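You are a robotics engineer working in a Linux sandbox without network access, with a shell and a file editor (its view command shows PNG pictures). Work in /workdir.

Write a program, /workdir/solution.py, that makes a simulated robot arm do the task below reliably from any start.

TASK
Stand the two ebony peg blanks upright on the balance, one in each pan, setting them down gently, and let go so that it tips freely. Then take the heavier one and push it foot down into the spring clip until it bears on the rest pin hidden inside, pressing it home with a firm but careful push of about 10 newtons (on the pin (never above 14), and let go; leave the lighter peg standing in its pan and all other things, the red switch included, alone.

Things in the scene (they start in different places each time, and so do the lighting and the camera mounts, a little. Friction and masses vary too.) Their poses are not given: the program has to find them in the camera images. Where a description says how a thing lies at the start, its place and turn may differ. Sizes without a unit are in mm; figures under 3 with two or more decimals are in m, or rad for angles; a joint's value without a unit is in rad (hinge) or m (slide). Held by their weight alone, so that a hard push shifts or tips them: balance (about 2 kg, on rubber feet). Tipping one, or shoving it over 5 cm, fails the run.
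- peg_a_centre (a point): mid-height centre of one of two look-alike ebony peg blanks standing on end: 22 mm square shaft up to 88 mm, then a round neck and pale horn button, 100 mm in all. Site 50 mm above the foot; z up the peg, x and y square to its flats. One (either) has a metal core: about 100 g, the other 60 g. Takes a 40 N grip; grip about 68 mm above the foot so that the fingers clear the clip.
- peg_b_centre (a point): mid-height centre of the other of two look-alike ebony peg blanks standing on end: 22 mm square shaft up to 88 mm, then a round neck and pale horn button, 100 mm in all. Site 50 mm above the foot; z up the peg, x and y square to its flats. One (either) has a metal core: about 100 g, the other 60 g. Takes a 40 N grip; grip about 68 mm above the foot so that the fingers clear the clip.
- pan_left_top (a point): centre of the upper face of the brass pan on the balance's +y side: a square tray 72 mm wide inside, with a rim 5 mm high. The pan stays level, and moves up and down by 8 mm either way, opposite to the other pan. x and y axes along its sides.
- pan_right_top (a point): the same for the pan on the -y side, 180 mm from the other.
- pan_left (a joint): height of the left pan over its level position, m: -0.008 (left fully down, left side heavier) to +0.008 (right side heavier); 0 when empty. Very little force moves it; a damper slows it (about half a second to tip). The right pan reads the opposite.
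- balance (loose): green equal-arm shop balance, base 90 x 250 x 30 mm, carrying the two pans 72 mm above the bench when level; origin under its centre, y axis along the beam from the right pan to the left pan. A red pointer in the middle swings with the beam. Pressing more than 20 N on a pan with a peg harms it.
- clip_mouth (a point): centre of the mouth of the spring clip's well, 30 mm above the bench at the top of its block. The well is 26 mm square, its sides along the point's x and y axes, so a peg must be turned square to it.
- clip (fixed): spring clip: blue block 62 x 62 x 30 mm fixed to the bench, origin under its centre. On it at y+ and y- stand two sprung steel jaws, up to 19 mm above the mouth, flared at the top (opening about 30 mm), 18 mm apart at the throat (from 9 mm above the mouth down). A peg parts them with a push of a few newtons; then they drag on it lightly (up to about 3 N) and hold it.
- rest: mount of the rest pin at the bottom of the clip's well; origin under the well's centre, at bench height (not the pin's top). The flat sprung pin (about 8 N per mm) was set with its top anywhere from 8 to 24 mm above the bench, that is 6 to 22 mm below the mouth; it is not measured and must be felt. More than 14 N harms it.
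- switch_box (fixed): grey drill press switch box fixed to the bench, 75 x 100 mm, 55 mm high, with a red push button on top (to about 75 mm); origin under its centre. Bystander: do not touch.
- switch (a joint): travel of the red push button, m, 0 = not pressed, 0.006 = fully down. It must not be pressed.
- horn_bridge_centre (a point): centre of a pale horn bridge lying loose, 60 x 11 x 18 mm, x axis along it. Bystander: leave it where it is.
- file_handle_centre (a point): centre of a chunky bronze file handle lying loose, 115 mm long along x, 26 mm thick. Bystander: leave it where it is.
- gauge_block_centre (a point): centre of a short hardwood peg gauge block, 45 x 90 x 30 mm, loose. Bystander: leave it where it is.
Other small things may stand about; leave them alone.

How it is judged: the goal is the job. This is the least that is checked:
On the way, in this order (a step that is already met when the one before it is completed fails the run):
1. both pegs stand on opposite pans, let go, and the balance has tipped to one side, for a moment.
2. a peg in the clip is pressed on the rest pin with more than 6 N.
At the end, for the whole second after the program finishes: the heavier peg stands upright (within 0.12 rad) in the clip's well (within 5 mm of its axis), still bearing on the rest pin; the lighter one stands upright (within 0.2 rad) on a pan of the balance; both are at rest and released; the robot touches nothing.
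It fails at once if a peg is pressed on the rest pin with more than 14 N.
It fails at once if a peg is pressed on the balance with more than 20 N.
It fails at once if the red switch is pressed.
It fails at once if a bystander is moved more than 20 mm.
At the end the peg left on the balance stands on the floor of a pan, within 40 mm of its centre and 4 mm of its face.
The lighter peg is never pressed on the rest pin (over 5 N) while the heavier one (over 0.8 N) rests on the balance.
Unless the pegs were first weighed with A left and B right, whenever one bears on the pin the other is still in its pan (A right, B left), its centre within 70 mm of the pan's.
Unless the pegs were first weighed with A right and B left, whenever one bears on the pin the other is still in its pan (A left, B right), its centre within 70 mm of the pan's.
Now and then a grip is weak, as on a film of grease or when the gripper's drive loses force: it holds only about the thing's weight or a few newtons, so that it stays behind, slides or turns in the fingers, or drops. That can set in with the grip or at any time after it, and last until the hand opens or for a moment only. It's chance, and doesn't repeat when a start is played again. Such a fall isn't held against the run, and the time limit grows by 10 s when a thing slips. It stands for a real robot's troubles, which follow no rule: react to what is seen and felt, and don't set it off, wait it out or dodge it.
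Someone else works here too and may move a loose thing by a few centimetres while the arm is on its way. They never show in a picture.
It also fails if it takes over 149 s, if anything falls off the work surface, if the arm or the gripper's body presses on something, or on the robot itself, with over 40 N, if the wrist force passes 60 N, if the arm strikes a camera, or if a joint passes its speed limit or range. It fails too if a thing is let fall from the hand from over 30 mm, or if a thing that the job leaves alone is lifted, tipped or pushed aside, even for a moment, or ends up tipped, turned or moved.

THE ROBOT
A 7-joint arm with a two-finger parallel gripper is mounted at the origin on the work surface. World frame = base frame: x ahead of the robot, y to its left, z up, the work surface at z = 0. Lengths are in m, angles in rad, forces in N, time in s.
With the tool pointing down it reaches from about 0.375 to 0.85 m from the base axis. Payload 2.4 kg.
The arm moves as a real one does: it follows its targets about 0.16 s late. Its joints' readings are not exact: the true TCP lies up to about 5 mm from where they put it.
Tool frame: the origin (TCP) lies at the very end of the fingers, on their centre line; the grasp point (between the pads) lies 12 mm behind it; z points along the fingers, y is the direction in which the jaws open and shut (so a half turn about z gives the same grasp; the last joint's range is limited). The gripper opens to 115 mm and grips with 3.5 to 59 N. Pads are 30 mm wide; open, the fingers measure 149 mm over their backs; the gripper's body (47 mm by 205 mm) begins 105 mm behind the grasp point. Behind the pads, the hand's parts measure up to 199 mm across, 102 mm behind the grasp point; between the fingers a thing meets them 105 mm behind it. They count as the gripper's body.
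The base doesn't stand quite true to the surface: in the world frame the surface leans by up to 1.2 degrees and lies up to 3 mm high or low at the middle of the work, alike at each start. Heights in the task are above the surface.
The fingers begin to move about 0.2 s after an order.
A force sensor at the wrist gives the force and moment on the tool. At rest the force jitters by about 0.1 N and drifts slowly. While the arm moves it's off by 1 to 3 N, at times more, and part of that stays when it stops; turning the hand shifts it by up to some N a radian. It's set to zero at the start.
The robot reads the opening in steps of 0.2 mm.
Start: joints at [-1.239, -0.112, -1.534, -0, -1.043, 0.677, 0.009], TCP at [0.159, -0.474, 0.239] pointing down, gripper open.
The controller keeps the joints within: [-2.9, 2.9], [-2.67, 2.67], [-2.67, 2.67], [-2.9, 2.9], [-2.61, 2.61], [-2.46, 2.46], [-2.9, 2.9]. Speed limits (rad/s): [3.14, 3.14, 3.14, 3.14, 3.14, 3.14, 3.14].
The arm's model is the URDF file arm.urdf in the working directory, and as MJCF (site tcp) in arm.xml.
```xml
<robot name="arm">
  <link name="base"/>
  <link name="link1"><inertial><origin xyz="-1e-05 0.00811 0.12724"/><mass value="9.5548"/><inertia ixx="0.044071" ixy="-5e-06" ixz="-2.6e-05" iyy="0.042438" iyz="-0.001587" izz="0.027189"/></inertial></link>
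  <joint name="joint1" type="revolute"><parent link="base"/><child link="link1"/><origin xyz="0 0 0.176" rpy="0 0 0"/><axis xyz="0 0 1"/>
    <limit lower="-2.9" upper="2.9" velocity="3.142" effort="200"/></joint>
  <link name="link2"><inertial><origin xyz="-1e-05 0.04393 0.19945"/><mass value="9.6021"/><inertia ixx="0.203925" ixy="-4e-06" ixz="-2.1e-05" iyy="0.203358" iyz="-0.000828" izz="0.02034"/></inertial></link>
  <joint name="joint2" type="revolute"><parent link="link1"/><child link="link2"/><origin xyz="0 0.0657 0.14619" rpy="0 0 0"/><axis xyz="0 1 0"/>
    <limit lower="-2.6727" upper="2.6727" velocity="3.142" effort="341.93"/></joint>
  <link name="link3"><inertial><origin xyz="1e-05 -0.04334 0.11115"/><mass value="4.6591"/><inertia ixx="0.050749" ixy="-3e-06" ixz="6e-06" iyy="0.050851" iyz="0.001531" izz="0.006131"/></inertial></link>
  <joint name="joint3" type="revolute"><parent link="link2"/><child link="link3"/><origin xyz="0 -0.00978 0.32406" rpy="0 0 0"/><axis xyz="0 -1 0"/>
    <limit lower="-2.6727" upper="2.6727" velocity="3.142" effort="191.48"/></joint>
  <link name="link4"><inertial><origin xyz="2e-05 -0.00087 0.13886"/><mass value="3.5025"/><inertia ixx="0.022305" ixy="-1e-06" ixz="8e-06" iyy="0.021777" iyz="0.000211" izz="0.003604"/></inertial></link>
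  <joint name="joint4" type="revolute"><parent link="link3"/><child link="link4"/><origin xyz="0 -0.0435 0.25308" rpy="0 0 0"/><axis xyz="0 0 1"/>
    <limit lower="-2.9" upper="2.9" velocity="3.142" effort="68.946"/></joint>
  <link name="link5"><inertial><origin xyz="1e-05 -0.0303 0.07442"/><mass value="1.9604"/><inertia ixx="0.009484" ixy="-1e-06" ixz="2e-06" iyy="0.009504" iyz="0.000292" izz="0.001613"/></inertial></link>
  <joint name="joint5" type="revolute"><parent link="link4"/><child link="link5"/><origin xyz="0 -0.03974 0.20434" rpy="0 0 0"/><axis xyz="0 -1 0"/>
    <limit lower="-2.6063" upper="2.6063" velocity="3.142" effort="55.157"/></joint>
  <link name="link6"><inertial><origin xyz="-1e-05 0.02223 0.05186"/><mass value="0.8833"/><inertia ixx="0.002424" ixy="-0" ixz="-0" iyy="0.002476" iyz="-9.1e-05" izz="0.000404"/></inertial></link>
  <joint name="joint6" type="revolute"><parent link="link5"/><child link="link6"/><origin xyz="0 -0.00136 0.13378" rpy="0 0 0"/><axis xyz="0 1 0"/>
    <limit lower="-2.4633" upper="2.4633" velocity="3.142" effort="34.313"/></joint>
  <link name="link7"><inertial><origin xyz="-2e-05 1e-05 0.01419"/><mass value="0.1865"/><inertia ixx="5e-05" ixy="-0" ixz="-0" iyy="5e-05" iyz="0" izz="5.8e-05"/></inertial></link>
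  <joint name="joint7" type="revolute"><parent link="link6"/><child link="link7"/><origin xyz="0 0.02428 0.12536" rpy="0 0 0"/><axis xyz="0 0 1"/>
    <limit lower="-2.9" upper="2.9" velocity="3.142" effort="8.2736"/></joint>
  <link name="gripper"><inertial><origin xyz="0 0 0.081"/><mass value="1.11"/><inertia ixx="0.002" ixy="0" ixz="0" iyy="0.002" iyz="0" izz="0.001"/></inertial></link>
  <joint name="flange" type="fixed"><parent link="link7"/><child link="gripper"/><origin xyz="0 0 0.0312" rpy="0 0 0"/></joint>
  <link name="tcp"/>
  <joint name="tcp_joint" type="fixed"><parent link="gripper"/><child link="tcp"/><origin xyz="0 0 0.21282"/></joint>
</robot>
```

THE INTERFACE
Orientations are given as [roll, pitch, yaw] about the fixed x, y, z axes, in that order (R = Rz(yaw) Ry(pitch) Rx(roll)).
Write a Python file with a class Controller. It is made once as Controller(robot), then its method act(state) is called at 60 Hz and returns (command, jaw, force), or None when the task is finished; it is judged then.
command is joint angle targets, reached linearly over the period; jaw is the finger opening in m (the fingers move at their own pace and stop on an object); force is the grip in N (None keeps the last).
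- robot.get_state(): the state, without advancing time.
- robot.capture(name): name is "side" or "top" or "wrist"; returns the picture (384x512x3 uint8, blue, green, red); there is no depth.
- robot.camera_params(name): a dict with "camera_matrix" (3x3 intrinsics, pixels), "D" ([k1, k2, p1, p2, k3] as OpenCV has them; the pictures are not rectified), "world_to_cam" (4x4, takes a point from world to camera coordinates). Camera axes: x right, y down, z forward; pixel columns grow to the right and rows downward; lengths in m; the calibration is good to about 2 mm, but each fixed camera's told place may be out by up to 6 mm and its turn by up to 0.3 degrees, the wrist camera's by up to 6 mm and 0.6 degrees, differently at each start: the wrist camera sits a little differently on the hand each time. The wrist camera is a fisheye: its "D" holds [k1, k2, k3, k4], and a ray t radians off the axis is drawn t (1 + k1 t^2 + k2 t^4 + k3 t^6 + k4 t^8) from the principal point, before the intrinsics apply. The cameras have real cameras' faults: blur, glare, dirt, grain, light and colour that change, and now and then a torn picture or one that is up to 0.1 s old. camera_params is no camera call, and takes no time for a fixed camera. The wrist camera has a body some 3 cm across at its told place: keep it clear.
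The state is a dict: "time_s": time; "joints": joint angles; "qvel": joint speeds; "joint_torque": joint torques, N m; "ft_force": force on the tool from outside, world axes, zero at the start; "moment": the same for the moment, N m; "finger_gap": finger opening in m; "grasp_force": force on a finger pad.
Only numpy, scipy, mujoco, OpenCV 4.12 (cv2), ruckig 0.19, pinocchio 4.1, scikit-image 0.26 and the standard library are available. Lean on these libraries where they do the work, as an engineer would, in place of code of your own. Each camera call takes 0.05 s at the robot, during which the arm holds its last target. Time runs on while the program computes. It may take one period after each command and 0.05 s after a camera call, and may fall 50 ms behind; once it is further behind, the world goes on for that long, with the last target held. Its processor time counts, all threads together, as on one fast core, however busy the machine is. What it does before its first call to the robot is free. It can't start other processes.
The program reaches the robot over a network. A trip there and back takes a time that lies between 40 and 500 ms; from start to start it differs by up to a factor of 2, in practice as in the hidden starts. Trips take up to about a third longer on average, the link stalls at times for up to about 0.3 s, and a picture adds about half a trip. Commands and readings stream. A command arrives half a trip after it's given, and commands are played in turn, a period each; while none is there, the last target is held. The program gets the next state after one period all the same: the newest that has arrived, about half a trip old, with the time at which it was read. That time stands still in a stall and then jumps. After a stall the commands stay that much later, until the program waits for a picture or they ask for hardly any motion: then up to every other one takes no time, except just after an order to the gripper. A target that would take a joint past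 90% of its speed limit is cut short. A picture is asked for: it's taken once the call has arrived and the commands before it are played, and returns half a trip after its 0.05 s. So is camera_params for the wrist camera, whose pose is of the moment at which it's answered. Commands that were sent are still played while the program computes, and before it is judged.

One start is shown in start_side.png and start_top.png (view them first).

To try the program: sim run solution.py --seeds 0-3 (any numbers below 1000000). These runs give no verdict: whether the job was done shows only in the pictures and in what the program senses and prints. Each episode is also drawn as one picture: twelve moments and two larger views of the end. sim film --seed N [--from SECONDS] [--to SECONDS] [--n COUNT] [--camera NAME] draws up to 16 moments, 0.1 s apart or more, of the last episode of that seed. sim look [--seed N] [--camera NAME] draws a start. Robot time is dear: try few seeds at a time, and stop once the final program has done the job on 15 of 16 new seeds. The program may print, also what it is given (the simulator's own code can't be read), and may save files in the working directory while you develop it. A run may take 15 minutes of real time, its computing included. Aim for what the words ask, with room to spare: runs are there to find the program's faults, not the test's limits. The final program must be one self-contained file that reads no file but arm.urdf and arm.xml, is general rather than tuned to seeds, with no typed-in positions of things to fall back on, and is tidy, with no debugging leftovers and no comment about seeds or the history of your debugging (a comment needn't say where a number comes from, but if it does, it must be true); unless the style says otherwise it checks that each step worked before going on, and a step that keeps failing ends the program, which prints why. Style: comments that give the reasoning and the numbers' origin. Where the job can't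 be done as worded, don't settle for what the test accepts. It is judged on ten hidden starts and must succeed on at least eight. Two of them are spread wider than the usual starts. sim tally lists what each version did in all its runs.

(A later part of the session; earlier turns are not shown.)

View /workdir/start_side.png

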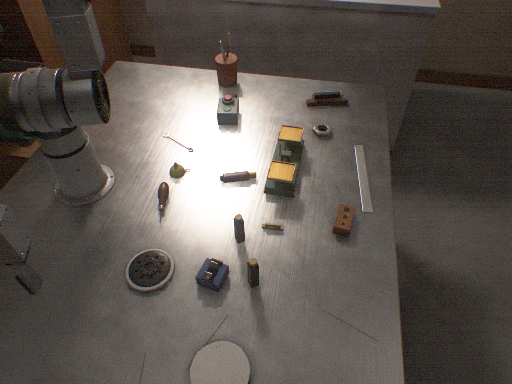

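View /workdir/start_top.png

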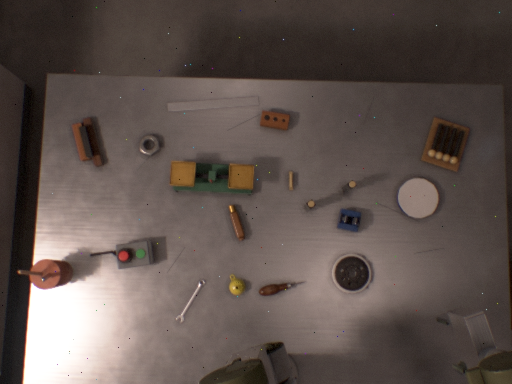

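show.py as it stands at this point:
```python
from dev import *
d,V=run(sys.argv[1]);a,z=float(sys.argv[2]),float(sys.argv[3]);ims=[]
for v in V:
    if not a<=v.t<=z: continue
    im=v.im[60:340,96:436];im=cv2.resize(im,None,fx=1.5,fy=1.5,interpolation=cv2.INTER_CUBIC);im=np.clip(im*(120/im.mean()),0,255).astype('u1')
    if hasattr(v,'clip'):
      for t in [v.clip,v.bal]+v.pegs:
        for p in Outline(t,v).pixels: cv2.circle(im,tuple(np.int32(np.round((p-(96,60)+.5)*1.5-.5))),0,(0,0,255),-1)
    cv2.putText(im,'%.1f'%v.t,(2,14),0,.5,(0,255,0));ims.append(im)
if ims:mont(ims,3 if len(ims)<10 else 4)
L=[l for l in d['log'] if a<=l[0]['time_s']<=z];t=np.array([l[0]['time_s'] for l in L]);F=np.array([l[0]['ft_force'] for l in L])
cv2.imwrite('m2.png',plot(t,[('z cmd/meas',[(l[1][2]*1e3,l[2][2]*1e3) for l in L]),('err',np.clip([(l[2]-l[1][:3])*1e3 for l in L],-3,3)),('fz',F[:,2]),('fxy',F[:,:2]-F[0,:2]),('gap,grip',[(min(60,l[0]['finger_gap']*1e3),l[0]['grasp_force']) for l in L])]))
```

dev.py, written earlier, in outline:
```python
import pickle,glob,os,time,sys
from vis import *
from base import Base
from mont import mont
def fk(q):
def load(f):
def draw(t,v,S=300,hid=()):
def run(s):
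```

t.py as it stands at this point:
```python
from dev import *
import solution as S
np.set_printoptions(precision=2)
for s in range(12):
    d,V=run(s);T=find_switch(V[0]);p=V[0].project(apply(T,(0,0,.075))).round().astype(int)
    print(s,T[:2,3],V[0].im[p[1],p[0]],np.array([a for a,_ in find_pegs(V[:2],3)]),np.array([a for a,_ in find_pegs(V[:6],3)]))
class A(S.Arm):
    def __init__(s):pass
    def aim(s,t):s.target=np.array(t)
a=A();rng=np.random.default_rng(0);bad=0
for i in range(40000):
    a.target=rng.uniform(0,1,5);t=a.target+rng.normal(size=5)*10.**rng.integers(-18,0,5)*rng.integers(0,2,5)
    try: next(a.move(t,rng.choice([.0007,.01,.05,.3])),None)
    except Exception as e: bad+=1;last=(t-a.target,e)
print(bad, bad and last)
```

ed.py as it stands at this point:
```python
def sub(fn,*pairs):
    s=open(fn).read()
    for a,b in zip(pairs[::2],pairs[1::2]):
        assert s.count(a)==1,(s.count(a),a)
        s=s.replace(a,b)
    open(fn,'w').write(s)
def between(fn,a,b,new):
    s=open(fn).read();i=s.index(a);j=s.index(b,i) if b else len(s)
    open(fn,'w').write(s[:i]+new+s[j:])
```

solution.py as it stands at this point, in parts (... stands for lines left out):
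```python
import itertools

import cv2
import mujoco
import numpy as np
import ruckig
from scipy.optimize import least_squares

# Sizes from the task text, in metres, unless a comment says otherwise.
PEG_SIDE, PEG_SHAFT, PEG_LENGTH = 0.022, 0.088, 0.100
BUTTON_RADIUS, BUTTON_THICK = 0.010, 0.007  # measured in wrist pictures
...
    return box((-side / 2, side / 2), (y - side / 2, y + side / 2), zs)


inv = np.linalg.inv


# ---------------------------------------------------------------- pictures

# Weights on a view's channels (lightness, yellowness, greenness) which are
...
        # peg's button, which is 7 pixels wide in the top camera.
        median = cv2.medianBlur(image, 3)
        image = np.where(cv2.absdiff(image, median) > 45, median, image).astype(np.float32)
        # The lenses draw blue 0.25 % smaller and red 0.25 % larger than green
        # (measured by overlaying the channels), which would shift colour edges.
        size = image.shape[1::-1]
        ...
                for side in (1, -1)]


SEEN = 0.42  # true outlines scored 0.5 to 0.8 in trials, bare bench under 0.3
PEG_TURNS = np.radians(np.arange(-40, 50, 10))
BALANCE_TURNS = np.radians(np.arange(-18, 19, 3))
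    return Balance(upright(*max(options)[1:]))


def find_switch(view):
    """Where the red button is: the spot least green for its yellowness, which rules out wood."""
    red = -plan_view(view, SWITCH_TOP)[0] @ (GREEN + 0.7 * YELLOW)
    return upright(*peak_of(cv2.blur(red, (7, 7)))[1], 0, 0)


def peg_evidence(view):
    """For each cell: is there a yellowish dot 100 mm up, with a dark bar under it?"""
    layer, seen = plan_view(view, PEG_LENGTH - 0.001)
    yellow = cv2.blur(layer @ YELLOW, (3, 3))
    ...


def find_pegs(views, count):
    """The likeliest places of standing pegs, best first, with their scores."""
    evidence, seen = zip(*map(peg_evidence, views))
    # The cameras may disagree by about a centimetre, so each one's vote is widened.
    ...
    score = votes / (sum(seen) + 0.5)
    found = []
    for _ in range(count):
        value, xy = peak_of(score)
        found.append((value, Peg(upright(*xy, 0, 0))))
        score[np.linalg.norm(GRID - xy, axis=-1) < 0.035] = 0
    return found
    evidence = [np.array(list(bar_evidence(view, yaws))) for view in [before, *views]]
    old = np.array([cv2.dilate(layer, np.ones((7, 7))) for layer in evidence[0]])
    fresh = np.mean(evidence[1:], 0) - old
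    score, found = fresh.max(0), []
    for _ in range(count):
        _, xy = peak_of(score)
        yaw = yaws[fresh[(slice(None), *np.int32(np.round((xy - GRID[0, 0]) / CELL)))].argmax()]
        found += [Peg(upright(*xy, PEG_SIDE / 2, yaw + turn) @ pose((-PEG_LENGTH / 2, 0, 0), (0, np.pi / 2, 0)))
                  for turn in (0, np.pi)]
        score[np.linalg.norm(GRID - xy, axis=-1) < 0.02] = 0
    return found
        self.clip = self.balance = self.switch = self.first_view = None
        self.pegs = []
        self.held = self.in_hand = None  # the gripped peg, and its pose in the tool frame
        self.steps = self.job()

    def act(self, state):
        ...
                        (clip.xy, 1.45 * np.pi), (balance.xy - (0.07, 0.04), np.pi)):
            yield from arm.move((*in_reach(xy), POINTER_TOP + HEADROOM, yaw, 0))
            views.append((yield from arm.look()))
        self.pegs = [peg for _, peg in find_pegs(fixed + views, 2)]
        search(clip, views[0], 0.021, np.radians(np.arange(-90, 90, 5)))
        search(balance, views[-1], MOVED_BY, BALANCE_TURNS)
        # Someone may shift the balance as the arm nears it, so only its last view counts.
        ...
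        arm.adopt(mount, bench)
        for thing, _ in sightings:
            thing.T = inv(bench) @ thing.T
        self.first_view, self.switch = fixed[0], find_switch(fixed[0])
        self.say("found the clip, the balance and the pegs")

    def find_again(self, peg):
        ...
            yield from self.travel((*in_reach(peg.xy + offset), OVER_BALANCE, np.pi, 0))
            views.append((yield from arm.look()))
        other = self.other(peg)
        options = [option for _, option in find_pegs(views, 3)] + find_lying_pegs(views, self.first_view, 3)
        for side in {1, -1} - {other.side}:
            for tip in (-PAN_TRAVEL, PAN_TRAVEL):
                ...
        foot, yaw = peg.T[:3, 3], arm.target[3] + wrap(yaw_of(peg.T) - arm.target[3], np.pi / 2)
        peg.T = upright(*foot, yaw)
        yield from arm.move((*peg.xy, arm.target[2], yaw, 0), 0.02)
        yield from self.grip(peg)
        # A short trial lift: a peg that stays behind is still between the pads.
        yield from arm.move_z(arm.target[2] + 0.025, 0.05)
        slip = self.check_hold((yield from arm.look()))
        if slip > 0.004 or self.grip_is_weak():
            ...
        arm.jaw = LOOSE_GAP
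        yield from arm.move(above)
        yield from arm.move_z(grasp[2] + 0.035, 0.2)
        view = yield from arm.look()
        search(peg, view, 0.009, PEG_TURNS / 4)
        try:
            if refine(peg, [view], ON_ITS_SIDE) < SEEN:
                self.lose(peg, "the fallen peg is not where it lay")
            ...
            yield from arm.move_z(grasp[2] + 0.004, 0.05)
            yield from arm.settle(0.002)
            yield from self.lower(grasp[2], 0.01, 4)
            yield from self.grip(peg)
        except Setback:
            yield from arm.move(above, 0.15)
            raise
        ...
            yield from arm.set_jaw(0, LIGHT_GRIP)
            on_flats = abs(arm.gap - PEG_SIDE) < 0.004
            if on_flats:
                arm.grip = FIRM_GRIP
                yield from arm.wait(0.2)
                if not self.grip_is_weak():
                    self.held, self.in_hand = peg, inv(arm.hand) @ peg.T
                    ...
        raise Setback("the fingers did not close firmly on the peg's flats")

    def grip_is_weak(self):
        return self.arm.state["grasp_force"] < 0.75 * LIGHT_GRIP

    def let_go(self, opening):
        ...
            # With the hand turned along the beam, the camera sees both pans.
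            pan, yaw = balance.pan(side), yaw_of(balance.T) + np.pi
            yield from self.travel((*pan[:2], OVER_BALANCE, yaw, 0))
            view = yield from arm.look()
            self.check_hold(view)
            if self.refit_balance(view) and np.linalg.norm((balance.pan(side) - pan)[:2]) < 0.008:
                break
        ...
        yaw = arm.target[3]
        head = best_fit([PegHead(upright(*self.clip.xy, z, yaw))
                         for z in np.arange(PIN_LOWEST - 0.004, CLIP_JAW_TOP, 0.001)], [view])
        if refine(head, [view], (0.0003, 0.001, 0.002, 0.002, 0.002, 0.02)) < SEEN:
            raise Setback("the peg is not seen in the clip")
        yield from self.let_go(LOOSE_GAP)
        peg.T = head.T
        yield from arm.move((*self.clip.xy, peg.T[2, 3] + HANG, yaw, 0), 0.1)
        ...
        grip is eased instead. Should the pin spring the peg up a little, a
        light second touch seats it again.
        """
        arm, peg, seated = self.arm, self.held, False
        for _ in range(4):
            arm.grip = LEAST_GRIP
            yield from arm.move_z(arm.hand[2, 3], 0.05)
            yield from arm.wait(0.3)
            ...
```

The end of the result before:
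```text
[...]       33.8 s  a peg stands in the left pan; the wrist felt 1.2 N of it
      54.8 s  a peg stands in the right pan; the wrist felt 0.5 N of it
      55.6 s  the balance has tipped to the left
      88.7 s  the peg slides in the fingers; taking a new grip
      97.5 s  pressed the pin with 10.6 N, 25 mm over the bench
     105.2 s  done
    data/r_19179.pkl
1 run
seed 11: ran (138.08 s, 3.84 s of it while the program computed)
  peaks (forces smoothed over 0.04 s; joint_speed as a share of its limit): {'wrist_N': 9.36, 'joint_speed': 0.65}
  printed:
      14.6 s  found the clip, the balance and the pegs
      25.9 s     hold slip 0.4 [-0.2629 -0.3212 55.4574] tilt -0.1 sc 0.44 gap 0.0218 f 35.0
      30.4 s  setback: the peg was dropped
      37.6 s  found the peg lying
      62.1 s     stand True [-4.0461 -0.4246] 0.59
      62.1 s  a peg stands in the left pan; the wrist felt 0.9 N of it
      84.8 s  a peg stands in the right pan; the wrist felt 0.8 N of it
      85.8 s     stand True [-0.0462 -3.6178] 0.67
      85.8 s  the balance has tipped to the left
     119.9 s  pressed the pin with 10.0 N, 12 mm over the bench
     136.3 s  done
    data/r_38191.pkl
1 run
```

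```bash
cd /workdir; python3 show.py 11 116 136; cp m2.png m3.png; python3 show.py 8 97 102.5;  cat > t.py <<'E'
from dev import *
np.set_printoptions(precision=2)
for s in (1,2,5,9):
    d,V=run(s);print(s,[(round(float(a),2),p.xy,apply(inv(V[6].bal.T),p.T[:3,3])) for a,p in find_pegs(V[:6],4)[2:]])
d,V=run(8)
for l in d['log'][::3]:
    if 100.9<l[0]['time_s']<101.8: print(l[0]['time_s'],round(l[1][2]*1e3,2),round(l[2][2]*1e3,2),l[0]['ft_force'])
E
python3 t.py
```

View /workdir/m3.png

```text
1 [(0.37, array([0.53, 0.39]), array([ 0.02,  0.36, -0.  ])), (0.35, array([0.55, 0.03]), array([-0.02,  0.  , -0.  ]))]
2 [(0.35, array([0.57, 0.35]), array([-0.21,  0.26, -0.  ])), (0.28, array([0.72, 0.4 ]), array([-0.12,  0.38, -0.  ]))]
5 [(0.44, array([0.55, 0.21]), array([-0.12,  0.11, -0.  ])), (0.32, array([0.63, 0.09]), array([-0.02, -0.  , -0.  ]))]
9 [(0.46, array([0.52, 0.28]), array([-0.12,  0.18, -0.  ])), (0.28, array([0.29, 0.65]), array([-0.34,  0.55, -0.  ]))]
100.9583 87.24 88.26 [-0.38 -0.49  0.72]
101.0083 87.09 88.26 [-0.29 -0.45  0.96]
101.0583 86.94 88.24 [-0.32 -0.5   1.08]
101.075 86.83 88.24 [-0.4  -0.42  1.09]
101.1667 86.8 88.2 [-0.54 -0.33  1.35]
101.2 86.79 88.2 [-0.59 -0.45  1.62]
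101.2583 86.79 88.16 [-0.63 -0.5   2.01]
101.2833 87.15 88.14 [-0.75 -0.46  2.33]
101.3583 88.35 88.06 [-1.01 -0.3   3.18]
101.3833 90.87 88.04 [-1.01 -0.36  3.59]
101.4333 95.1 87.98 [-1.32 -0.32  4.11]
101.5 101.08 87.92 [-1.39 -0.32  5.24]
101.5583 108.75 87.85 [-1.49 -0.45  6.1 ]
101.6083 117.71 87.55 [-0.93 -0.8   0.63]
101.6583 127.47 86.2 [-0.13 -0.33 -0.63]
101.7083 137.53 85.32 [ 0.23 -0.46 -1.26]
101.7583 147.39 85.3 [ 0.02 -0.6  -2.39]
```

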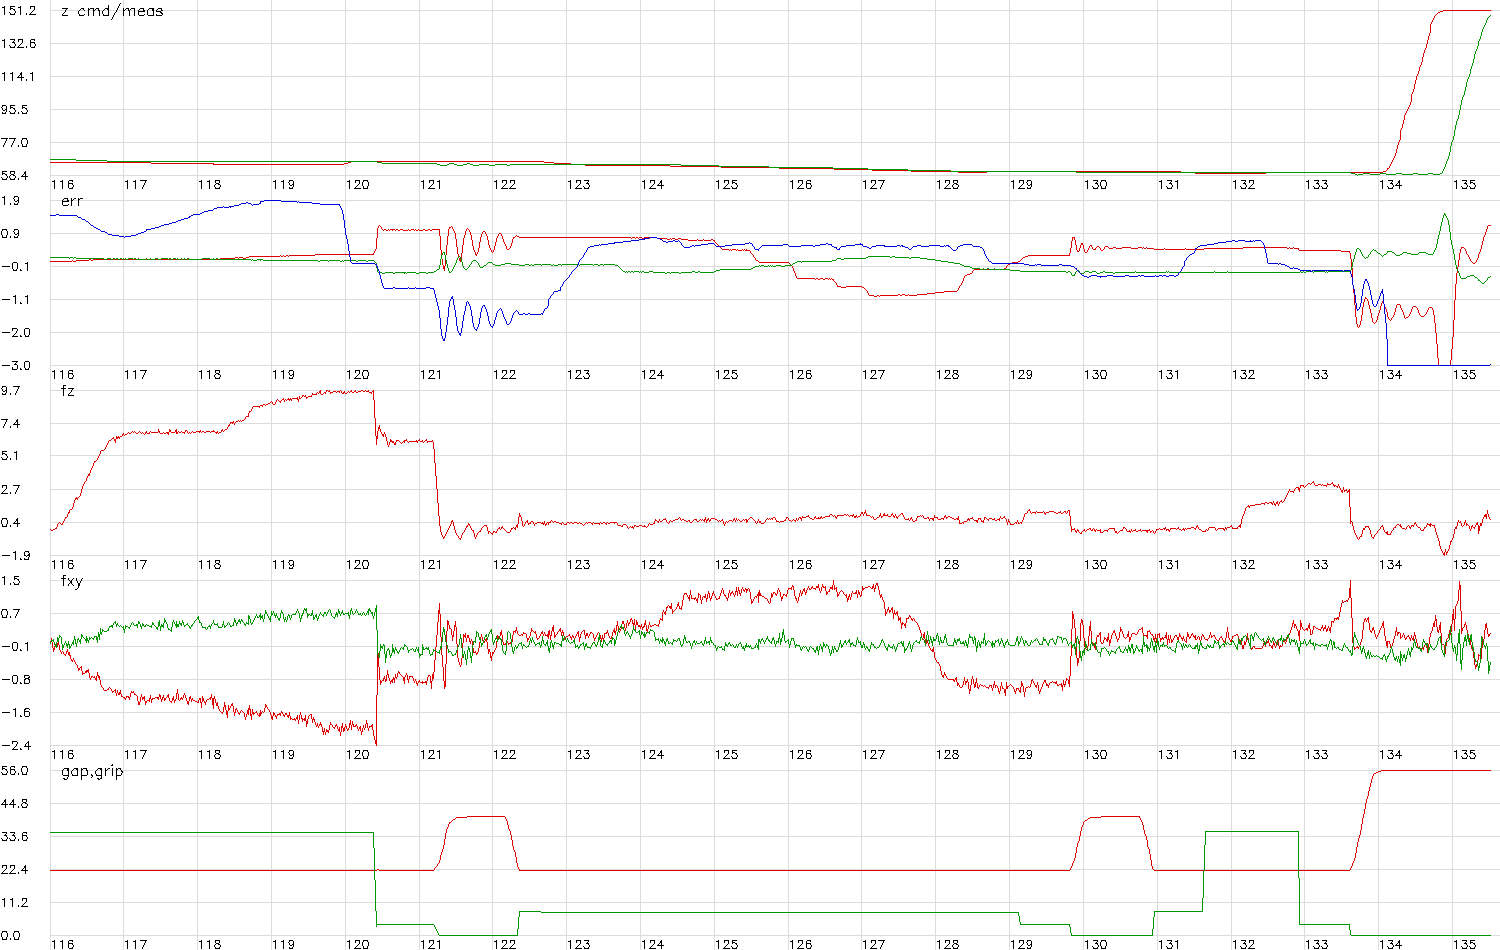

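```bash
cd /workdir; python3 - <<'E'
from ed import *
between('vis.py','def find_switch','def peg_evidence','''def find_switch(view):
    """Where the red button is: the least green spot that is neither yellow (wood) nor blue."""
    layer, _ = plan_view(view, SWITCH_TOP)
    red = -layer @ GREEN - 0.7 * np.abs(layer @ YELLOW)
    return upright(*peak_of(cv2.blur(red, (7, 7)))[1], 0, 0)


''')
sub('vis.py','''best first, with their scores."""''','''best first."""''','''        value, xy = peak_of(score)
        found.append((value, Peg(upright(*xy, 0, 0))))''','''        _, xy = peak_of(score)
        found.append(Peg(upright(*xy, 0, 0)))''',
'''SEEN = 0.42  # true outlines scored 0.5 to 0.8 in trials, bare bench under 0.3''','''SEEN = 0.42  # least outline score; things in clear view were measured at 0.5 to 0.8''',
'''import itertools
''','''"""Weigh two pegs on the balance and press the heavier one home in the spring clip.

The fixed cameras give rough places. Four wrist pictures then calibrate the
wrist camera and the bench's plane, and every later step is aimed by fitting
the things' known shapes to a fresh wrist picture. The rest pin is felt for
with the force sensor. Lengths are in metres, angles in radians, forces in newtons.
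"""
import itertools
''','''# Sizes from the task text, in metres, unless''','''# Sizes from the task text, unless''',
'''

inv = np.linalg.inv
''','','''from scipy.opt''','''from numpy.linalg import inv
from scipy.opt''',
'''        found += [Peg(upright(*xy, PEG_SIDE / 2, yaw + turn) @ pose((-PEG_LENGTH / 2, 0, 0), (0, np.pi / 2, 0)))
                  for turn in (0, np.pi)]''','''        found += [Peg(upright(*xy, PEG_SIDE / 2, yaw + turn) @ toppled) for turn in (0, np.pi)]''',
'''    score, found = fresh.max(0), []
''','''    toppled = pose((-PEG_LENGTH / 2, 0, 0), (0, np.pi / 2, 0))
    score, found = fresh.max(0), []
''','''        yaw = yaws[fresh[(slice(None), *np.int32(np.round((xy - GRID[0, 0]) / CELL)))].argmax()]''',
'''        row, column = np.int32(np.round((xy - GRID[0, 0]) / CELL))
        yaw = yaws[fresh[:, row, column].argmax()]''',
'''draw blue 0.25 % smaller and red 0.25 % larger than green''','''draw blue about 0.25 % smaller, and red as much larger, than green''')
sub('ctl.py','''        self.pegs = [peg for _, peg in find_pegs(fixed + views, 2)]
''','''        # The switch's red button on its dark collar is what looks most like a third peg.
        self.first_view, self.switch = fixed[0], find_switch(fixed[0])
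        self.pegs = [peg for peg in find_pegs(fixed + views, 5)
                     if np.linalg.norm(peg.xy - self.switch[:2, 3]) > 0.045][:2]
''','''        self.first_view, self.switch = fixed[0], find_switch(fixed[0])
        self.say(''','''        self.say(''','[option for _, option in find_pegs(views, 3)]','find_pegs(views, 3)',
'''                arm.grip = FIRM_GRIP
''','''                arm.grip, self.gripped_at = FIRM_GRIP, arm.state["time_s"]
''','''        return self.arm.state["grasp_force"] < 0.75 * LIGHT_GRIP''','''        """Whether the pads press less than ordered; the firm grip is given 1.5 s to show."""
        state = self.arm.state
        due = FIRM_GRIP if state["time_s"] > self.gripped_at + 1.5 else LIGHT_GRIP
        return state["grasp_force"] < 0.5 * due''','''        self.steps = self.job()''','''        self.gripped_at = 0.0
        self.steps = self.job()''',
'''        if refine(head, [view], (0.0003, 0.001, 0.002, 0.002, 0.002, 0.02)) < SEEN:
            raise Setback("the peg is not seen in the clip")
''','''        refine(head, [view], (0.0003, 0.001, 0.002, 0.002, 0.002, 0.02))
''','''        view = yield from arm.look()
        yaw = arm.target[3]
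''','''        view, yaw = (yield from arm.look()), arm.target[3]
        self.check_not_dropped()
''','''        arm, peg, seated = self.arm, self.held, False
''','''        arm, peg, seated = self.arm, self.held, False
        height = max(arm.hand[2, 3], PIN_LOWEST + HANG)
''','''                return
            yield from self.grip(peg)
''','''                return
            yield from arm.move_z(height, 0.05)
            yield from arm.settle(0.003)
            yield from self.grip(peg)
''')
E
cat vis.py ctl.py > solution.py; awk 'length>110{print FILENAME": "FNR": "length}' solution.py; sed -n '/- the job/,$p' solution.py; cat > t.py <<'E'
from dev import *
for s in range(14):
    d,V=run(s);T=find_switch(V[0]);p=V[0].project(apply(T,(0,0,.075))).round().astype(int);print(s,T[:2,3],V[0].im[p[1],p[0]],end=' | ')
E
```

```bash
cd /workdir; python3 t.py
```

```text
solution.py: 836: 112
solution.py: 1077: 112
# ---------------------------------------------------------------- the job

HANG = 0.068 - PAD_BACK  # from the fingertips down to the foot of a gripped peg
APPROACH_GAP, LOOSE_GAP = 0.056, 0.040  # both clear the shaft's 31 mm diagonal
EMPTY_GAP = 0.010  # thinner than any part of a peg
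# The light grip lets a peg slide before it can press a pan with 20 N.
FIRM_GRIP, LIGHT_GRIP, LEAST_GRIP = 35.0, 8.0, 3.5
HEADROOM = 0.025  # the hand strays up to 8 mm from a fast path
HOVER = PEG_LENGTH + HEADROOM
POINTER_TOP = 0.118  # of the balance, measured in wrist pictures
OVER_BALANCE = PAN_LEVEL + PAN_TRAVEL + HOVER
BALANCE_HALF = (0.045, 0.13)  # of its footprint, pans included
MOVED_BY = 0.051  # how far to look for a thing that someone has shifted
PRESS = 10.0
SIDE_NAMES = {1: "left", -1: "right"}
# A fallen peg is gripped with the hand leaning this far one way, and stood up
# with it leaning the rest of a right angle the other way.
LEAN = np.radians(40)
ON_SUPPORT = (0.005, 0.005, 0.001, 0.004, 0.004, 0.2)  # doubt in a standing peg's pose
ON_ITS_SIDE = (0.001, 0.005, 0.005, 0.2, 0.004, 0.004)  # and in a lying one's, whose x is down


class Setback(Exception):
    """A step went wrong in a way that another try may mend."""


class Stop(Exception):
    """The job cannot go on."""


def wrist_yaws(xy, yaw, period):
    """The hand yaws equal to yaw, modulo period, that the last joint can reach at xy."""
    neutral = np.arctan2(xy[1], xy[0]) + np.pi
    turns = wrap(yaw + np.arange(0, 2 * np.pi - 1e-6, period) - neutral)
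    return neutral + turns[np.abs(turns) < 2.6]


def drag_of(pushes):
    """The jaws' drag (3 N at most, by the task) from the pushes felt while sliding in."""
    return np.clip(np.percentile(pushes, 30), 0, 3)


def in_reach(xy):
    radius = np.linalg.norm(xy)
    return xy * np.clip(radius, 0.38, 0.82) / radius


def distance_to_segment(point, a, b):
    along = np.clip(np.dot(point - a, b - a) / (np.dot(b - a, b - a) + 1e-12), 0, 1)
    return np.linalg.norm(a + along * (b - a) - point)


class Controller:
    def __init__(self, robot):
        cv2.setNumThreads(1)
        self.arm = Arm(robot)
        self.clip = self.balance = self.switch = self.first_view = None
        self.pegs = []
        self.held = self.in_hand = None  # the gripped peg, and its pose in the tool frame
        self.gripped_at = 0.0
        self.steps = self.job()

    def act(self, state):
        self.arm.update(state)
        if self.held and self.arm.gap > EMPTY_GAP:
            self.held.T = self.arm.hand @ self.in_hand
        try:
            next(self.steps)
        except StopIteration:
            return None
        except Stop as why:
            self.say(f"giving up: {why}")
            return None
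        return self.arm.joints, self.arm.jaw, self.arm.grip

    def say(self, text):
        print(f"{self.arm.state['time_s']:6.1f} s  {text}")

    def job(self):
        yield from self.retry(self.survey)
        # The far pan is filled first, so that the second peg need not pass over the first.
        first, second = sorted(self.pegs, key=lambda peg: np.linalg.norm(peg.xy - self.balance.xy))
        far = max((1, -1), key=lambda side: np.linalg.norm(self.balance.pan(side)[:2] - second.xy))
        heavier = yield from self.retry(self.weigh, {far: first, -far: second})
        yield from self.retry(self.seat_in_clip, heavier)
        self.say("done")

    def retry(self, step, *args):
        for _ in range(6):
            try:
                return (yield from step(*args))
            except Setback as why:
                self.say(f"setback: {why}")
        raise Stop(f"{step.__name__} keeps failing")

    def other(self, peg):
        return self.pegs[peg is self.pegs[0]]

    def lose(self, peg, why):
        peg.lost, peg.side, self.held = True, None, None
        self.tip_to(-(self.other(peg).side or 0) * PAN_TRAVEL)
        raise Setback(why)

    def tip_to(self, tip):
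        """Note the balance's new tip; the pegs on it ride along."""
        self.balance.tip = tip
        for peg in self.pegs:
            if peg.side:
                peg.T[2, 3] = self.balance.pan(peg.side)[2]

    # ------------------------------------------------------------ getting about

    def travel(self, target):
        """Up, across and down, with the fingers or the held peg clear of what is on the way."""
        arm, target = self.arm, np.array(target)
        tops = [(peg.xy, peg.T[2, 3] + PEG_LENGTH) for peg in self.pegs
                if peg is not self.held and not peg.lost]
        tops.append((self.balance.xy, POINTER_TOP))
        near = [top for xy, top in tops if distance_to_segment(xy, arm.target[:2], target[:2]) < 0.08]
        clear = max(near + [PEG_LENGTH]) + HEADROOM + (self.in_hand[2, 3] if self.held else 0)
        if arm.target[2] < clear - 0.006:
            yield from arm.move_z(clear)
        if target[2] < clear - 0.006:
            yield from arm.move(np.r_[target[:2], clear, target[3:]])
        yield from arm.move(target)

    def hand_for(self, foot, yaw):
        """The hand target that holds the peg upright with its foot on a point."""
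        pitch = np.arctan2(-self.in_hand[0, 2], -self.in_hand[2, 2])
        return np.r_[foot - apply(hand_pose(0, 0, 0, yaw, pitch), self.in_hand[:3, 3]), yaw, pitch]

    def lower(self, z, speed, limit):
        """Descend to z unless the hand is pushed back by over limit newtons; return the pushes felt."""
        arm, free, pushes = self.arm, self.arm.force(8), [0.0]
        for _ in itertools.chain(arm.move_z(z, speed), arm.settle(0.002)):
            pushes.append(arm.force() - free)
            if pushes[-1] > limit:
                yield from arm.move_z(arm.hand[2, 3], 0.05)
                break
            yield
        return pushes

    # ------------------------------------------------------------ looking

    def survey(self):
        """Find everything, and calibrate the wrist camera and the bench's plane on it."""
        arm = self.arm
        fixed = [arm.fixed_view("top"), arm.fixed_view("side")]
        clip, balance = self.clip, self.balance = find_clip(fixed), find_balance(fixed)
        views = []
        # The clip from opposite sides and from afar, for parallax; then the balance.
        for xy, yaw in ((clip.xy, 0.5 * np.pi), (clip.xy + (-0.1, 0.06), np.pi),
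                        (clip.xy, 1.45 * np.pi), (balance.xy - (0.07, 0.04), np.pi)):
            yield from arm.move((*in_reach(xy), POINTER_TOP + HEADROOM, yaw, 0))
            views.append((yield from arm.look()))
        # The switch's red button on its dark collar is what looks most like a third peg.
        self.first_view, self.switch = fixed[0], find_switch(fixed[0])
        self.pegs = [peg for peg in find_pegs(fixed + views, 5)
                     if np.linalg.norm(peg.xy - self.switch[:2, 3]) > 0.045][:2]
        search(clip, views[0], 0.021, np.radians(np.arange(-90, 90, 5)))
        search(balance, views[-1], MOVED_BY, BALANCE_TURNS)
        # Someone may shift the balance as the arm nears it, so only its last view counts.
        sightings = [(clip, views), (balance, views[-1:])] + [(peg, views) for peg in self.pegs]
        mount, bench = calibrate(sightings, arm.mount)
        clip_score = np.median([Outline(clip, view).score() for view in views[:3]])
        if min(clip_score, Outline(balance, views[-1]).score()) < SEEN:
            raise Setback("the clip or the balance was not recognised")
        arm.adopt(mount, bench)
        for thing, _ in sightings:
            thing.T = inv(bench) @ thing.T
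        self.say("found the clip, the balance and the pegs")

    def find_again(self, peg):
        """Look round where a lost peg was last known: standing in a pan or on the bench, or lying."""
        arm, views = self.arm, []
        yield from arm.move_z(max(arm.target[2], OVER_BALANCE))
        arm.jaw = EMPTY_GAP  # shut fingers hide the least
        for offset in sorted(((-0.02, -0.08), (-0.11, 0), (-0.02, 0.08)),
                             key=lambda offset: abs(peg.xy[1] + offset[1] - arm.target[1])):
            yield from self.travel((*in_reach(peg.xy + offset), OVER_BALANCE, np.pi, 0))
            views.append((yield from arm.look()))
        other = self.other(peg)
        options = find_pegs(views, 3) + find_lying_pegs(views, self.first_view, 3)
        for side in {1, -1} - {other.side}:
            for tip in (-PAN_TRAVEL, PAN_TRAVEL):
                options.append(Peg(upright(*Balance(self.balance.T, tip).pan(side), 0)))
                options[-1].side = side
        fits = []
        for option in options:
            view = max(views, key=lambda view: len(Outline(option, view).pixels))
            search(option, view, 0.027 if option.side else 0.012,
                   PEG_TURNS / 4 if option.lying else PEG_TURNS)
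            refine(option, views, ON_ITS_SIDE if option.lying else ON_SUPPORT)
            middle = apply(inv(self.balance.T) @ option.T, (0, 0, PEG_LENGTH / 2))
            in_balance = np.all(np.abs(middle) < (*BALANCE_HALF, PAN_LEVEL))
            if not in_balance and np.linalg.norm(option.xy - other.xy) > PEG_SIDE and has_button(option, views):
                fits.append((np.median([Outline(option, view).score() for view in views]), option))
        score, best = max(fits, key=lambda fit: fit[0], default=(0, None))
        if score < SEEN + 0.05:
            raise Setback("the lost peg is not seen standing, nor lying flat on the bench")
        peg.T, peg.side, peg.lost = best.T, best.side, False
        self.say(f"found the peg {'lying' if peg.lying else 'standing'}")

    def refit_balance(self, view):
        """Follow the balance, and the pegs on it, if it has been shifted; False if it is not seen."""
        balance, before = self.balance, self.balance.T
        search(balance, view, MOVED_BY, BALANCE_TURNS, self.pegs)
        if refine(balance, [view], (0.005, 0.005, 0.003, 0.008, 0.002, 0.05), self.pegs) < SEEN:
            balance.T = before
            return False
        for peg in self.pegs:
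            if peg.side:
                peg.T = balance.T @ inv(before) @ peg.T
        return True

    def refit_tip(self, view):
        """Measure how far the balance has tipped.

        From above one pan, a full swing shifts the other by about ten pixels.
        """
        balance = self.balance
        tip = max(np.linspace(-1.5, 1.5, 13) * PAN_TRAVEL,
                  key=lambda tip: search(Balance(balance.T, tip), view, 0.012, [0], self.pegs))
        self.tip_to(np.sign(tip) * PAN_TRAVEL if abs(tip) > 0.4 * PAN_TRAVEL else 0.0)

    def see_standing(self, peg, view, radius):
        """Update a standing peg's pose from a view; False if it is not there."""
        seen = Peg(upright(*peg.T[:3, 3], yaw_of(peg.T)))
        search(seen, view, radius, PEG_TURNS)
        score = refine(seen, [view], ON_SUPPORT)
        if score < SEEN or np.linalg.norm(seen.xy - self.other(peg).xy) < PEG_SIDE:
            return False
        peg.T = seen.T
        return True

    def check_not_dropped(self):
        if self.arm.gap < EMPTY_GAP:
            self.lose(self.held, "the peg was dropped")

    def check_hold(self, view):
        """Measure where the peg sits in the fingers; return how far its foot has slipped."""
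        peg = self.held
        self.check_not_dropped()
        spread = (0.0015, 0.0007, 0.0007, 0.002, 0.01, 0.01)
        seen = Peg(view.hand @ self.in_hand)
        score = refine(seen, [view], spread)
        if score < 0.65:
            # Between flat pads it can only slide, or swing about the grasp point.
            # Glare lowers every score, so a slip must fit clearly better to count.
            pad = pose((0, 0, -PAD_BACK))
            slips = [pad @ pose(rotvec=(0, swing, 0)) @ pose((0, 0, PAD_BACK + slide))
                     for swing in np.radians(np.arange(-15, 16, 3)) for slide in np.arange(0, 0.04, 0.003)]
            slipped = best_fit([Peg(view.hand @ slip @ self.in_hand) for slip in slips], [view])
            if refine(slipped, [view], spread) > max(score + 0.1, SEEN):
                seen = slipped
        before, self.in_hand, peg.T = self.in_hand, inv(view.hand) @ seen.T, seen.T
        return np.linalg.norm((self.in_hand - before)[:3, 3])

    def head_has_shifted(self, view):
        """Whether the held peg's button has left its place in the picture."""
        rows = np.arange(-30, 12, 0.5)
        scores = Outline(PegHead(view.hand @ self.in_hand), view).scores(np.outer(rows, (0, 1)))
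        return abs(rows[scores.argmax()]) > 1

    # ------------------------------------------------------------ picking

    def clearance(self, target, peg):
        """Least distance from the hand, opened for this peg, to the other things of the job."""
        half_gap = APPROACH_GAP / 2
        hand = apply(hand_pose(*target), np.vstack([
            box((-0.015, 0, 0.015), (-half_gap - 0.02, -half_gap, half_gap, half_gap + 0.02), (0, -0.03)),
            box((-0.024, 0.024), np.linspace(-0.103, 0.103, 11), (-0.114, -0.16)),
            self.arm.mount[:3, 3] + square(0.03, (0.015,))]))
        other = self.other(peg)
        # Each as its pose, half length, half width and height.
        blocks = [(self.balance.T, *BALANCE_HALF, PAN_LEVEL + PAN_TRAVEL + PAN_RIM),
                  (self.balance.T, 0.025, 0.015, POINTER_TOP),
                  (self.clip.T, CLIP_SIDE / 2, 0.036, CLIP_JAW_TOP),
                  (self.switch, 0.05, 0.07, SWITCH_TOP),
                  (other.T, PEG_SIDE / 2, PEG_SIDE / 2, PEG_LENGTH)]
        return min((np.abs(apply(inv(T), hand)) - size).max(1).min() for T, *size in blocks)

    def hover_over(self, peg):
        """Line the hand up over a standing peg and square to it; return the last view."""
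        arm = self.arm
        arm.jaw = JAW_OPEN
        yaw = np.clip(arm.target[3], 0.5 * np.pi, 1.5 * np.pi)
        yield from self.travel((*peg.xy, peg.T[2, 3] + HOVER, yaw, 0))
        for _ in range(4):
            view, expected = (yield from arm.look()), peg.xy.copy()
            if not self.see_standing(peg, view, MOVED_BY):
                # Glare and lens dirt fall elsewhere once the hand has turned.
                yield from arm.move(arm.target + (0, 0, 0, np.sign(3.1 - arm.target[3]), 0))
                continue
            grasps = [(*peg.xy, peg.T[2, 3] + HANG, yaw, 0)
                      for yaw in wrist_yaws(peg.xy, yaw_of(peg.T), np.pi / 2)]
            yaw = min(grasps, key=lambda grasp: abs(grasp[3] - arm.target[3]) + 0.5 * abs(grasp[3] - np.pi)
                      - 200 * min(self.clearance(grasp, peg), HEADROOM))[3]
            yield from arm.move((*peg.xy, arm.target[2], yaw, 0))
            if np.linalg.norm(peg.xy - expected) < 0.006:
                return view
        self.lose(peg, "the peg is not where it stood")

    def pick(self, peg):
        if peg.lost:
            yield from self.find_again(peg)
        yield from (self.pick_lying if peg.lying else self.pick_standing)(peg)
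        peg.side = None
        self.tip_to(-(self.other(peg).side or 0) * PAN_TRAVEL)

    def pick_standing(self, peg):
        arm = self.arm
        hover = yield from self.hover_over(peg)
        arm.jaw = APPROACH_GAP
        yield from arm.move_z(peg.T[2, 3] + HANG, 0.1)
        views = [hover, (yield from arm.look())]
        if not self.see_standing(peg, views[-1], 0.009):
            raise Setback("the peg is not between the fingers")
        if np.linalg.norm(peg.xy - arm.target[:2]) < 0.003:
            scan_turn(peg, views)
            refine(peg, views, ON_SUPPORT)
        foot, yaw = peg.T[:3, 3], arm.target[3] + wrap(yaw_of(peg.T) - arm.target[3], np.pi / 2)
        peg.T = upright(*foot, yaw)
        yield from arm.move((*peg.xy, arm.target[2], yaw, 0), 0.02)
        yield from self.grip(peg)
        # A short trial lift: a peg that stays behind is still between the pads.
        yield from arm.move_z(arm.target[2] + 0.025, 0.05)
        slip = self.check_hold((yield from arm.look()))
        if slip > 0.004 or self.grip_is_weak():
            yield from self.set_down(foot, yaw)
            raise Setback("the peg slipped as it was lifted")

    def pick_lying(self, peg):
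        """Grip a fallen peg with the hand leaning over its head, and lift it."""
        arm = self.arm
        heading = np.arctan2(peg.T[1, 2], peg.T[0, 2])
        # The fingertips aim at the middle of the shaft, their low corners 3 mm over the bench.
        tips = apply(peg.T, (0, 0, PEG_LENGTH / 2)) + (0, 0, 0.015 * np.sin(LEAN) + 0.003 - PEG_SIDE / 2)
        for yaw, pitch in ((heading + np.pi, -LEAN), (heading, LEAN)):
            grasp = np.r_[tips, np.pi + wrap(yaw - np.pi), pitch]
            above = np.r_[tips[:2], arm.target[2], grasp[3:]]
            if self.clearance(grasp, peg) > 0.002 and arm.can_follow([above, grasp]):
                break
        else:
            raise Stop("the fallen peg lies where the hand cannot get at it")
        arm.jaw = LOOSE_GAP
        yield from arm.move(above)
        yield from arm.move_z(grasp[2] + 0.035, 0.2)
        view = yield from arm.look()
        search(peg, view, 0.009, PEG_TURNS / 4)
        try:
            if refine(peg, [view], ON_ITS_SIDE) < SEEN:
                self.lose(peg, "the fallen peg is not where it lay")
            grasp[:2] = apply(peg.T, (0, 0, PEG_LENGTH / 2))[:2]
            yield from arm.move(grasp + (0, 0, 0.03, 0, 0), 0.05)
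            yield from arm.move_z(grasp[2] + 0.004, 0.05)
            yield from arm.settle(0.002)
            yield from self.lower(grasp[2], 0.01, 4)
            yield from self.grip(peg)
        except Setback:
            yield from arm.move(above, 0.15)
            raise
        yield from arm.move(above, 0.15)

    def grip(self, peg):
        """Close lightly, so that the pads square the peg without a jolt, then firmly."""
        arm = self.arm
        for _ in range(4):
            yield from arm.set_jaw(0, LIGHT_GRIP)
            on_flats = abs(arm.gap - PEG_SIDE) < 0.004
            if on_flats:
                arm.grip, self.gripped_at = FIRM_GRIP, arm.state["time_s"]
                yield from arm.wait(0.2)
                if not self.grip_is_weak():
                    self.held, self.in_hand = peg, inv(arm.hand) @ peg.T
                    self.in_hand[1, 3] = 0
                    return
                self.say("the grip is weak; taking a new one")
            yield from arm.set_jaw(LOOSE_GAP, LIGHT_GRIP)
            if not on_flats:
                break
        raise Setback("the fingers did not close firmly on the peg's flats")

    def grip_is_weak(self):
        """Whether the pads press less than ordered; the firm grip is given 1.5 s to show."""
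        state = self.arm.state
        due = FIRM_GRIP if state["time_s"] > self.gripped_at + 1.5 else LIGHT_GRIP
        return state["grasp_force"] < 0.5 * due

    def let_go(self, opening):
        self.held = None
        yield from self.arm.set_jaw(opening, min(self.arm.grip, LIGHT_GRIP))

    def set_down(self, foot, yaw, slowly=0.006):
        """Lower the peg's foot to a point, the last stretch at 1 cm/s, and let go; return the weight shed."""
        arm, target = self.arm, self.hand_for(foot, yaw)
        yield from arm.move(np.r_[target[:2], min(target[2] + slowly, arm.target[2]), target[3:]], 0.08)
        arm.grip = LIGHT_GRIP
        yield from arm.settle(0.002)
        yield from arm.wait(0.2)
        peg, hanging = self.held, arm.force(10)
        yield from self.lower(target[2], 0.01, 3)
        yield from self.let_go(APPROACH_GAP)
        peg.T = upright(*foot, yaw)
        return arm.force(10) - hanging

    # ------------------------------------------------------------ weighing

    def stand_on_pan(self, peg, side):
        arm, balance = self.arm, self.balance
        if not self.held:
            yield from self.pick(peg)
        for _ in range(4):
            # With the hand turned along the beam, the camera sees both pans.
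            pan, yaw = balance.pan(side), yaw_of(balance.T) + np.pi
            yield from self.travel((*pan[:2], OVER_BALANCE, yaw, 0))
            view = yield from arm.look()
            self.check_hold(view)
            if self.refit_balance(view) and np.linalg.norm((balance.pan(side) - pan)[:2]) < 0.008:
                break
        else:
            raise Setback("the balance is not where it stood")
        pan, setting_yaw = balance.pan(side), yaw
        if abs(self.hand_for(pan, yaw)[4]) > LEAN / 2:
            setting_yaw = yield from self.swing_upright(pan, yaw)
        # The pan gives way under the peg. Letting go halfway through its travel
        # leaves the peg neither in the air nor pressed on the balance's stop.
        sink = (PAN_TRAVEL + side * balance.tip) / 2
        peg.weight = yield from self.set_down(pan - (0, 0, sink), setting_yaw, sink + 0.005)
        peg.side = side
        yield from arm.move_z(OVER_BALANCE, 0.15)
        yield from arm.move((*arm.target[:3], yaw, 0))
        for _ in range(2):
            view = yield from arm.look()
            self.refit_tip(view)
            if self.see_standing(peg, view, 0.024):
                self.say(f"a peg stands in the {SIDE_NAMES[side]} pan; the wrist felt {peg.weight:.1f} N of it")
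                return
        self.lose(peg, "the peg is not standing in the pan")

    def swing_upright(self, pan, yaw):
        """Lean the hand until a peg gripped aslant hangs upright over the pan; return the yaw."""
        for turn in np.radians([0, 45, -45, 90, -90, 135, -135]):
            above, down = (self.hand_for(pan + (0, 0, z), yaw + turn) for z in (0.07, -PAN_TRAVEL))
            if self.clearance(down, self.held) > 0.01 and self.arm.can_follow([above, down]):
                yield from self.arm.move(above)
                return yaw + turn
        raise Stop("the arm cannot turn the peg upright over the pan")

    def weigh(self, pegs):
        """Stand each peg in its pan (pegs maps side to peg) and return the one that sinks."""
        arm, balance = self.arm, self.balance
        for side, peg in pegs.items():
            if peg.side != side:
                yield from self.stand_on_pan(peg, side)
        # The balance decides, once two pictures agree. If the wrist's rough feel
        # of the weights does not bear it out, the second is taken from the other end.
        tip, low = balance.tip, -1 if balance.tip > 0 else 1
        if pegs[low].weight < pegs[-low].weight + 0.1:
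            end = max(pegs.values(), key=lambda peg: np.linalg.norm(peg.xy - arm.target[:2]))
            yield from self.travel((*end.xy, *arm.target[2:]))
        view = yield from arm.look()
        self.refit_tip(view)
        if tip == 0 or balance.tip != tip:
            raise Setback("the balance has not come to rest on one side")
        for peg in pegs.values():
            if not self.see_standing(peg, view, 0.009):
                yield from self.hover_over(peg)
        self.say(f"the balance has tipped to the {SIDE_NAMES[low]}")
        return pegs[low]

    # ------------------------------------------------------------ the clip

    def seat_in_clip(self, peg):
        arm, clip, tried_before = self.arm, self.clip, self.held is peg
        if peg.lost:
            yield from self.find_again(peg)
        if peg.lying:
            yield from self.stand_on_pan(peg, -self.other(peg).side)
        if not tried_before:
            yield from self.pick(peg)
        # The pads centre the peg across the clip, where the jaws give no guidance,
        # and this way round the fingers also stay clear of the jaws.
        yaw = min(wrist_yaws(clip.xy, yaw_of(clip.T) + np.pi / 2, np.pi),
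                  key=lambda yaw: abs(yaw - arm.target[3]))
        over, beside = apply(clip.T, [(x, 0, CLIP_JAW_TOP + HEADROOM) for x in (0, -0.022)])
        yield from self.travel(self.hand_for(over, yaw))
        view = yield from arm.look()
        self.check_not_dropped()
        refine(clip, [view], (0.001, 0.001, 0.0007, 0.002, 0.002, 0.01), [peg])
        if tried_before or self.head_has_shifted(view):
            # The foot cannot be told from the dark well, so it is measured over the blue.
            yield from arm.move(self.hand_for(beside + (0, 0, 0.015), yaw), 0.1)
            self.check_hold((yield from arm.look()))
            yield from arm.move(self.hand_for(over, yaw), 0.1)
        yield from arm.move(self.hand_for(apply(clip.T, (0, 0, CLIP_JAW_TOP + 0.001)), yaw), 0.04)
        yield from arm.settle()
        yield from arm.wait(0.2)
        free, drags = arm.force(12), []
        for _ in range(4):
            if (yield from self.pass_jaws()) and (yield from self.press_home(free, drags)):
                break
            self.say("the peg slides in the fingers; taking a new grip")
            yield from self.regrip()
        else:
            raise Stop("the peg cannot be pressed home")
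        yield from self.leave_on_pin(free + drag_of(drags))
        yield from arm.move_z(peg.T[2, 3] + HOVER + 0.02, 0.15)
        head = PegHead(peg.T)
        if search(head, (yield from arm.look()), 0.006, [0]) < SEEN:
            raise Stop("the peg is not seen upright in the clip")

    def foot_height(self):
        return (inv(self.clip.T) @ self.arm.hand @ self.in_hand)[2, 3]

    def pass_jaws(self):
        """Push the foot through the jaws to just over the mouth; False if it slid instead."""
        arm, height = self.arm, self.foot_height()
        if height < CLIP_MOUTH + 0.006:
            return True
        pushes = yield from self.lower(arm.hand[2, 3] - height + CLIP_MOUTH + 0.003, 0.007, 9)
        if max(pushes) > 9:
            raise Setback("the peg jammed on the jaws")
        # Parting the jaws was measured at 4 N, falling to 1 N once the foot is past the throat.
        return max(pushes) - pushes[-1] > 1.2

    def creep(self, floor, lead):
        """Edge down to a hand height, yielding each period.

        The target runs no more than lead ahead of the last reading, which bounds
        the push on the 8 N/mm pin however late the readings come. Beyond that it
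        only crawls, to overcome the joints' dead band of up to 1 mm.
        """
        arm = self.arm
        while arm.target[2] > floor - lead and not self.grip_is_weak():
            room = arm.target[2] - arm.hand[2, 3] + lead
            arm.aim(arm.target - (0, 0, np.clip(room, 0.0003 * PERIOD, 0.003 * PERIOD), 0, 0))
            yield

    def press_home(self, free, drags):
        """Feel for the pin and press on it; False if the peg slid in the fingers instead.

        free is the force with the peg hanging in the air. drags collects the
        jaws' friction, which the wrist feels but the pin does not.
        """
        arm = self.arm
        floor = max(arm.hand[2, 3] - self.foot_height() + PIN_LOWEST - 0.005, CLIP_JAW_TOP + 0.004)
        for _ in self.creep(floor, 0.0014):
            drags.append(arm.force() - free)
            zero = free + drag_of(drags)
            if arm.force() - zero > 2:
                break
            yield
        else:
            return False
        touch = self.foot_height()
        if touch > (CLIP_MOUTH + PIN_HIGHEST) / 2:
            raise Setback("the peg met the rim of the well")
        yield from arm.wait(0.7)
        # Above about 6 N the arm yields, and the force was measured to grow by
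        # only 2 to 3 N per mm of target. At this speed the commands still on
        # their way then add about 1 N.
        for _ in arm.move_z(arm.target[2] - 0.006, 0.0007):
            if arm.force() - zero > PRESS - 0.9 or self.foot_height() < touch - 0.003:
                break
            yield
        yield from arm.wait(0.9)
        push = arm.force(8) - zero
        self.say(f"pressed the pin with {push:.1f} N, {1000 * touch:.0f} mm over the bench")
        return push > PRESS - 2

    def regrip(self):
        """Take a fresh grip, at the proper height, on the peg standing in the clip."""
        arm, peg = self.arm, self.held
        view, yaw = (yield from arm.look()), arm.target[3]
        self.check_not_dropped()
        head = best_fit([PegHead(upright(*self.clip.xy, z, yaw))
                         for z in np.arange(PIN_LOWEST - 0.004, CLIP_JAW_TOP, 0.001)], [view])
        refine(head, [view], (0.0003, 0.001, 0.002, 0.002, 0.002, 0.02))
        yield from self.let_go(LOOSE_GAP)
        peg.T = head.T
        yield from arm.move((*self.clip.xy, peg.T[2, 3] + HANG, yaw, 0), 0.1)
        yield from self.grip(peg)
        yield from arm.settle()

    def leave_on_pin(self, zero):
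        """Let go so that the peg still bears on the pin; zero is the force of sliding alone.

        Friction in the joints keeps the arm from easing off smoothly, so the
        grip is eased instead. Should the pin spring the peg up a little, a
        light second touch seats it again.
        """
        arm, peg, seated = self.arm, self.held, False
        height = max(arm.hand[2, 3], PIN_LOWEST + HANG)
        for _ in range(4):
            arm.grip = LEAST_GRIP
            yield from arm.move_z(arm.hand[2, 3], 0.05)
            yield from arm.wait(0.3)
            yield from self.let_go(APPROACH_GAP if seated else LOOSE_GAP)
            if seated:
                return
            yield from arm.move_z(height, 0.05)
            yield from arm.settle(0.003)
            yield from self.grip(peg)
            for _ in self.creep(arm.hand[2, 3] - 0.004, 0.0005):
                seated = arm.force() - zero > 2
                if seated:
                    break
                yield
        yield from self.let_go(APPROACH_GAP)
        raise Stop("the peg does not rest on the pin")
```

```text
0 [0.549 0.265] [ 89  85 155] | 1 [0.531 0.439] [ 61  60 173] | 2 [0.576 0.391] [ 52  51 158] | 3 [0.51 0.4 ] [ 72  76 197] | 4 [0.498 0.211] [ 54  57 178] | 5 [0.549 0.232] [ 90  82 207] | 6 [0.552 0.232] [ 58  59 182] | 7 [0.354 0.367] [ 69  75 210] | 8 [0.399 0.322] [ 37  37 130] | 9 [0.516 0.304] [106 105 236] | 10 [0.492 0.229] [ 66  65 194] | 11 [0.543 0.331] [123 125 224] | 12 [0.582 0.406] [ 56  55 171] | 13 [0.414 0.346] [ 40  43 137] |
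```

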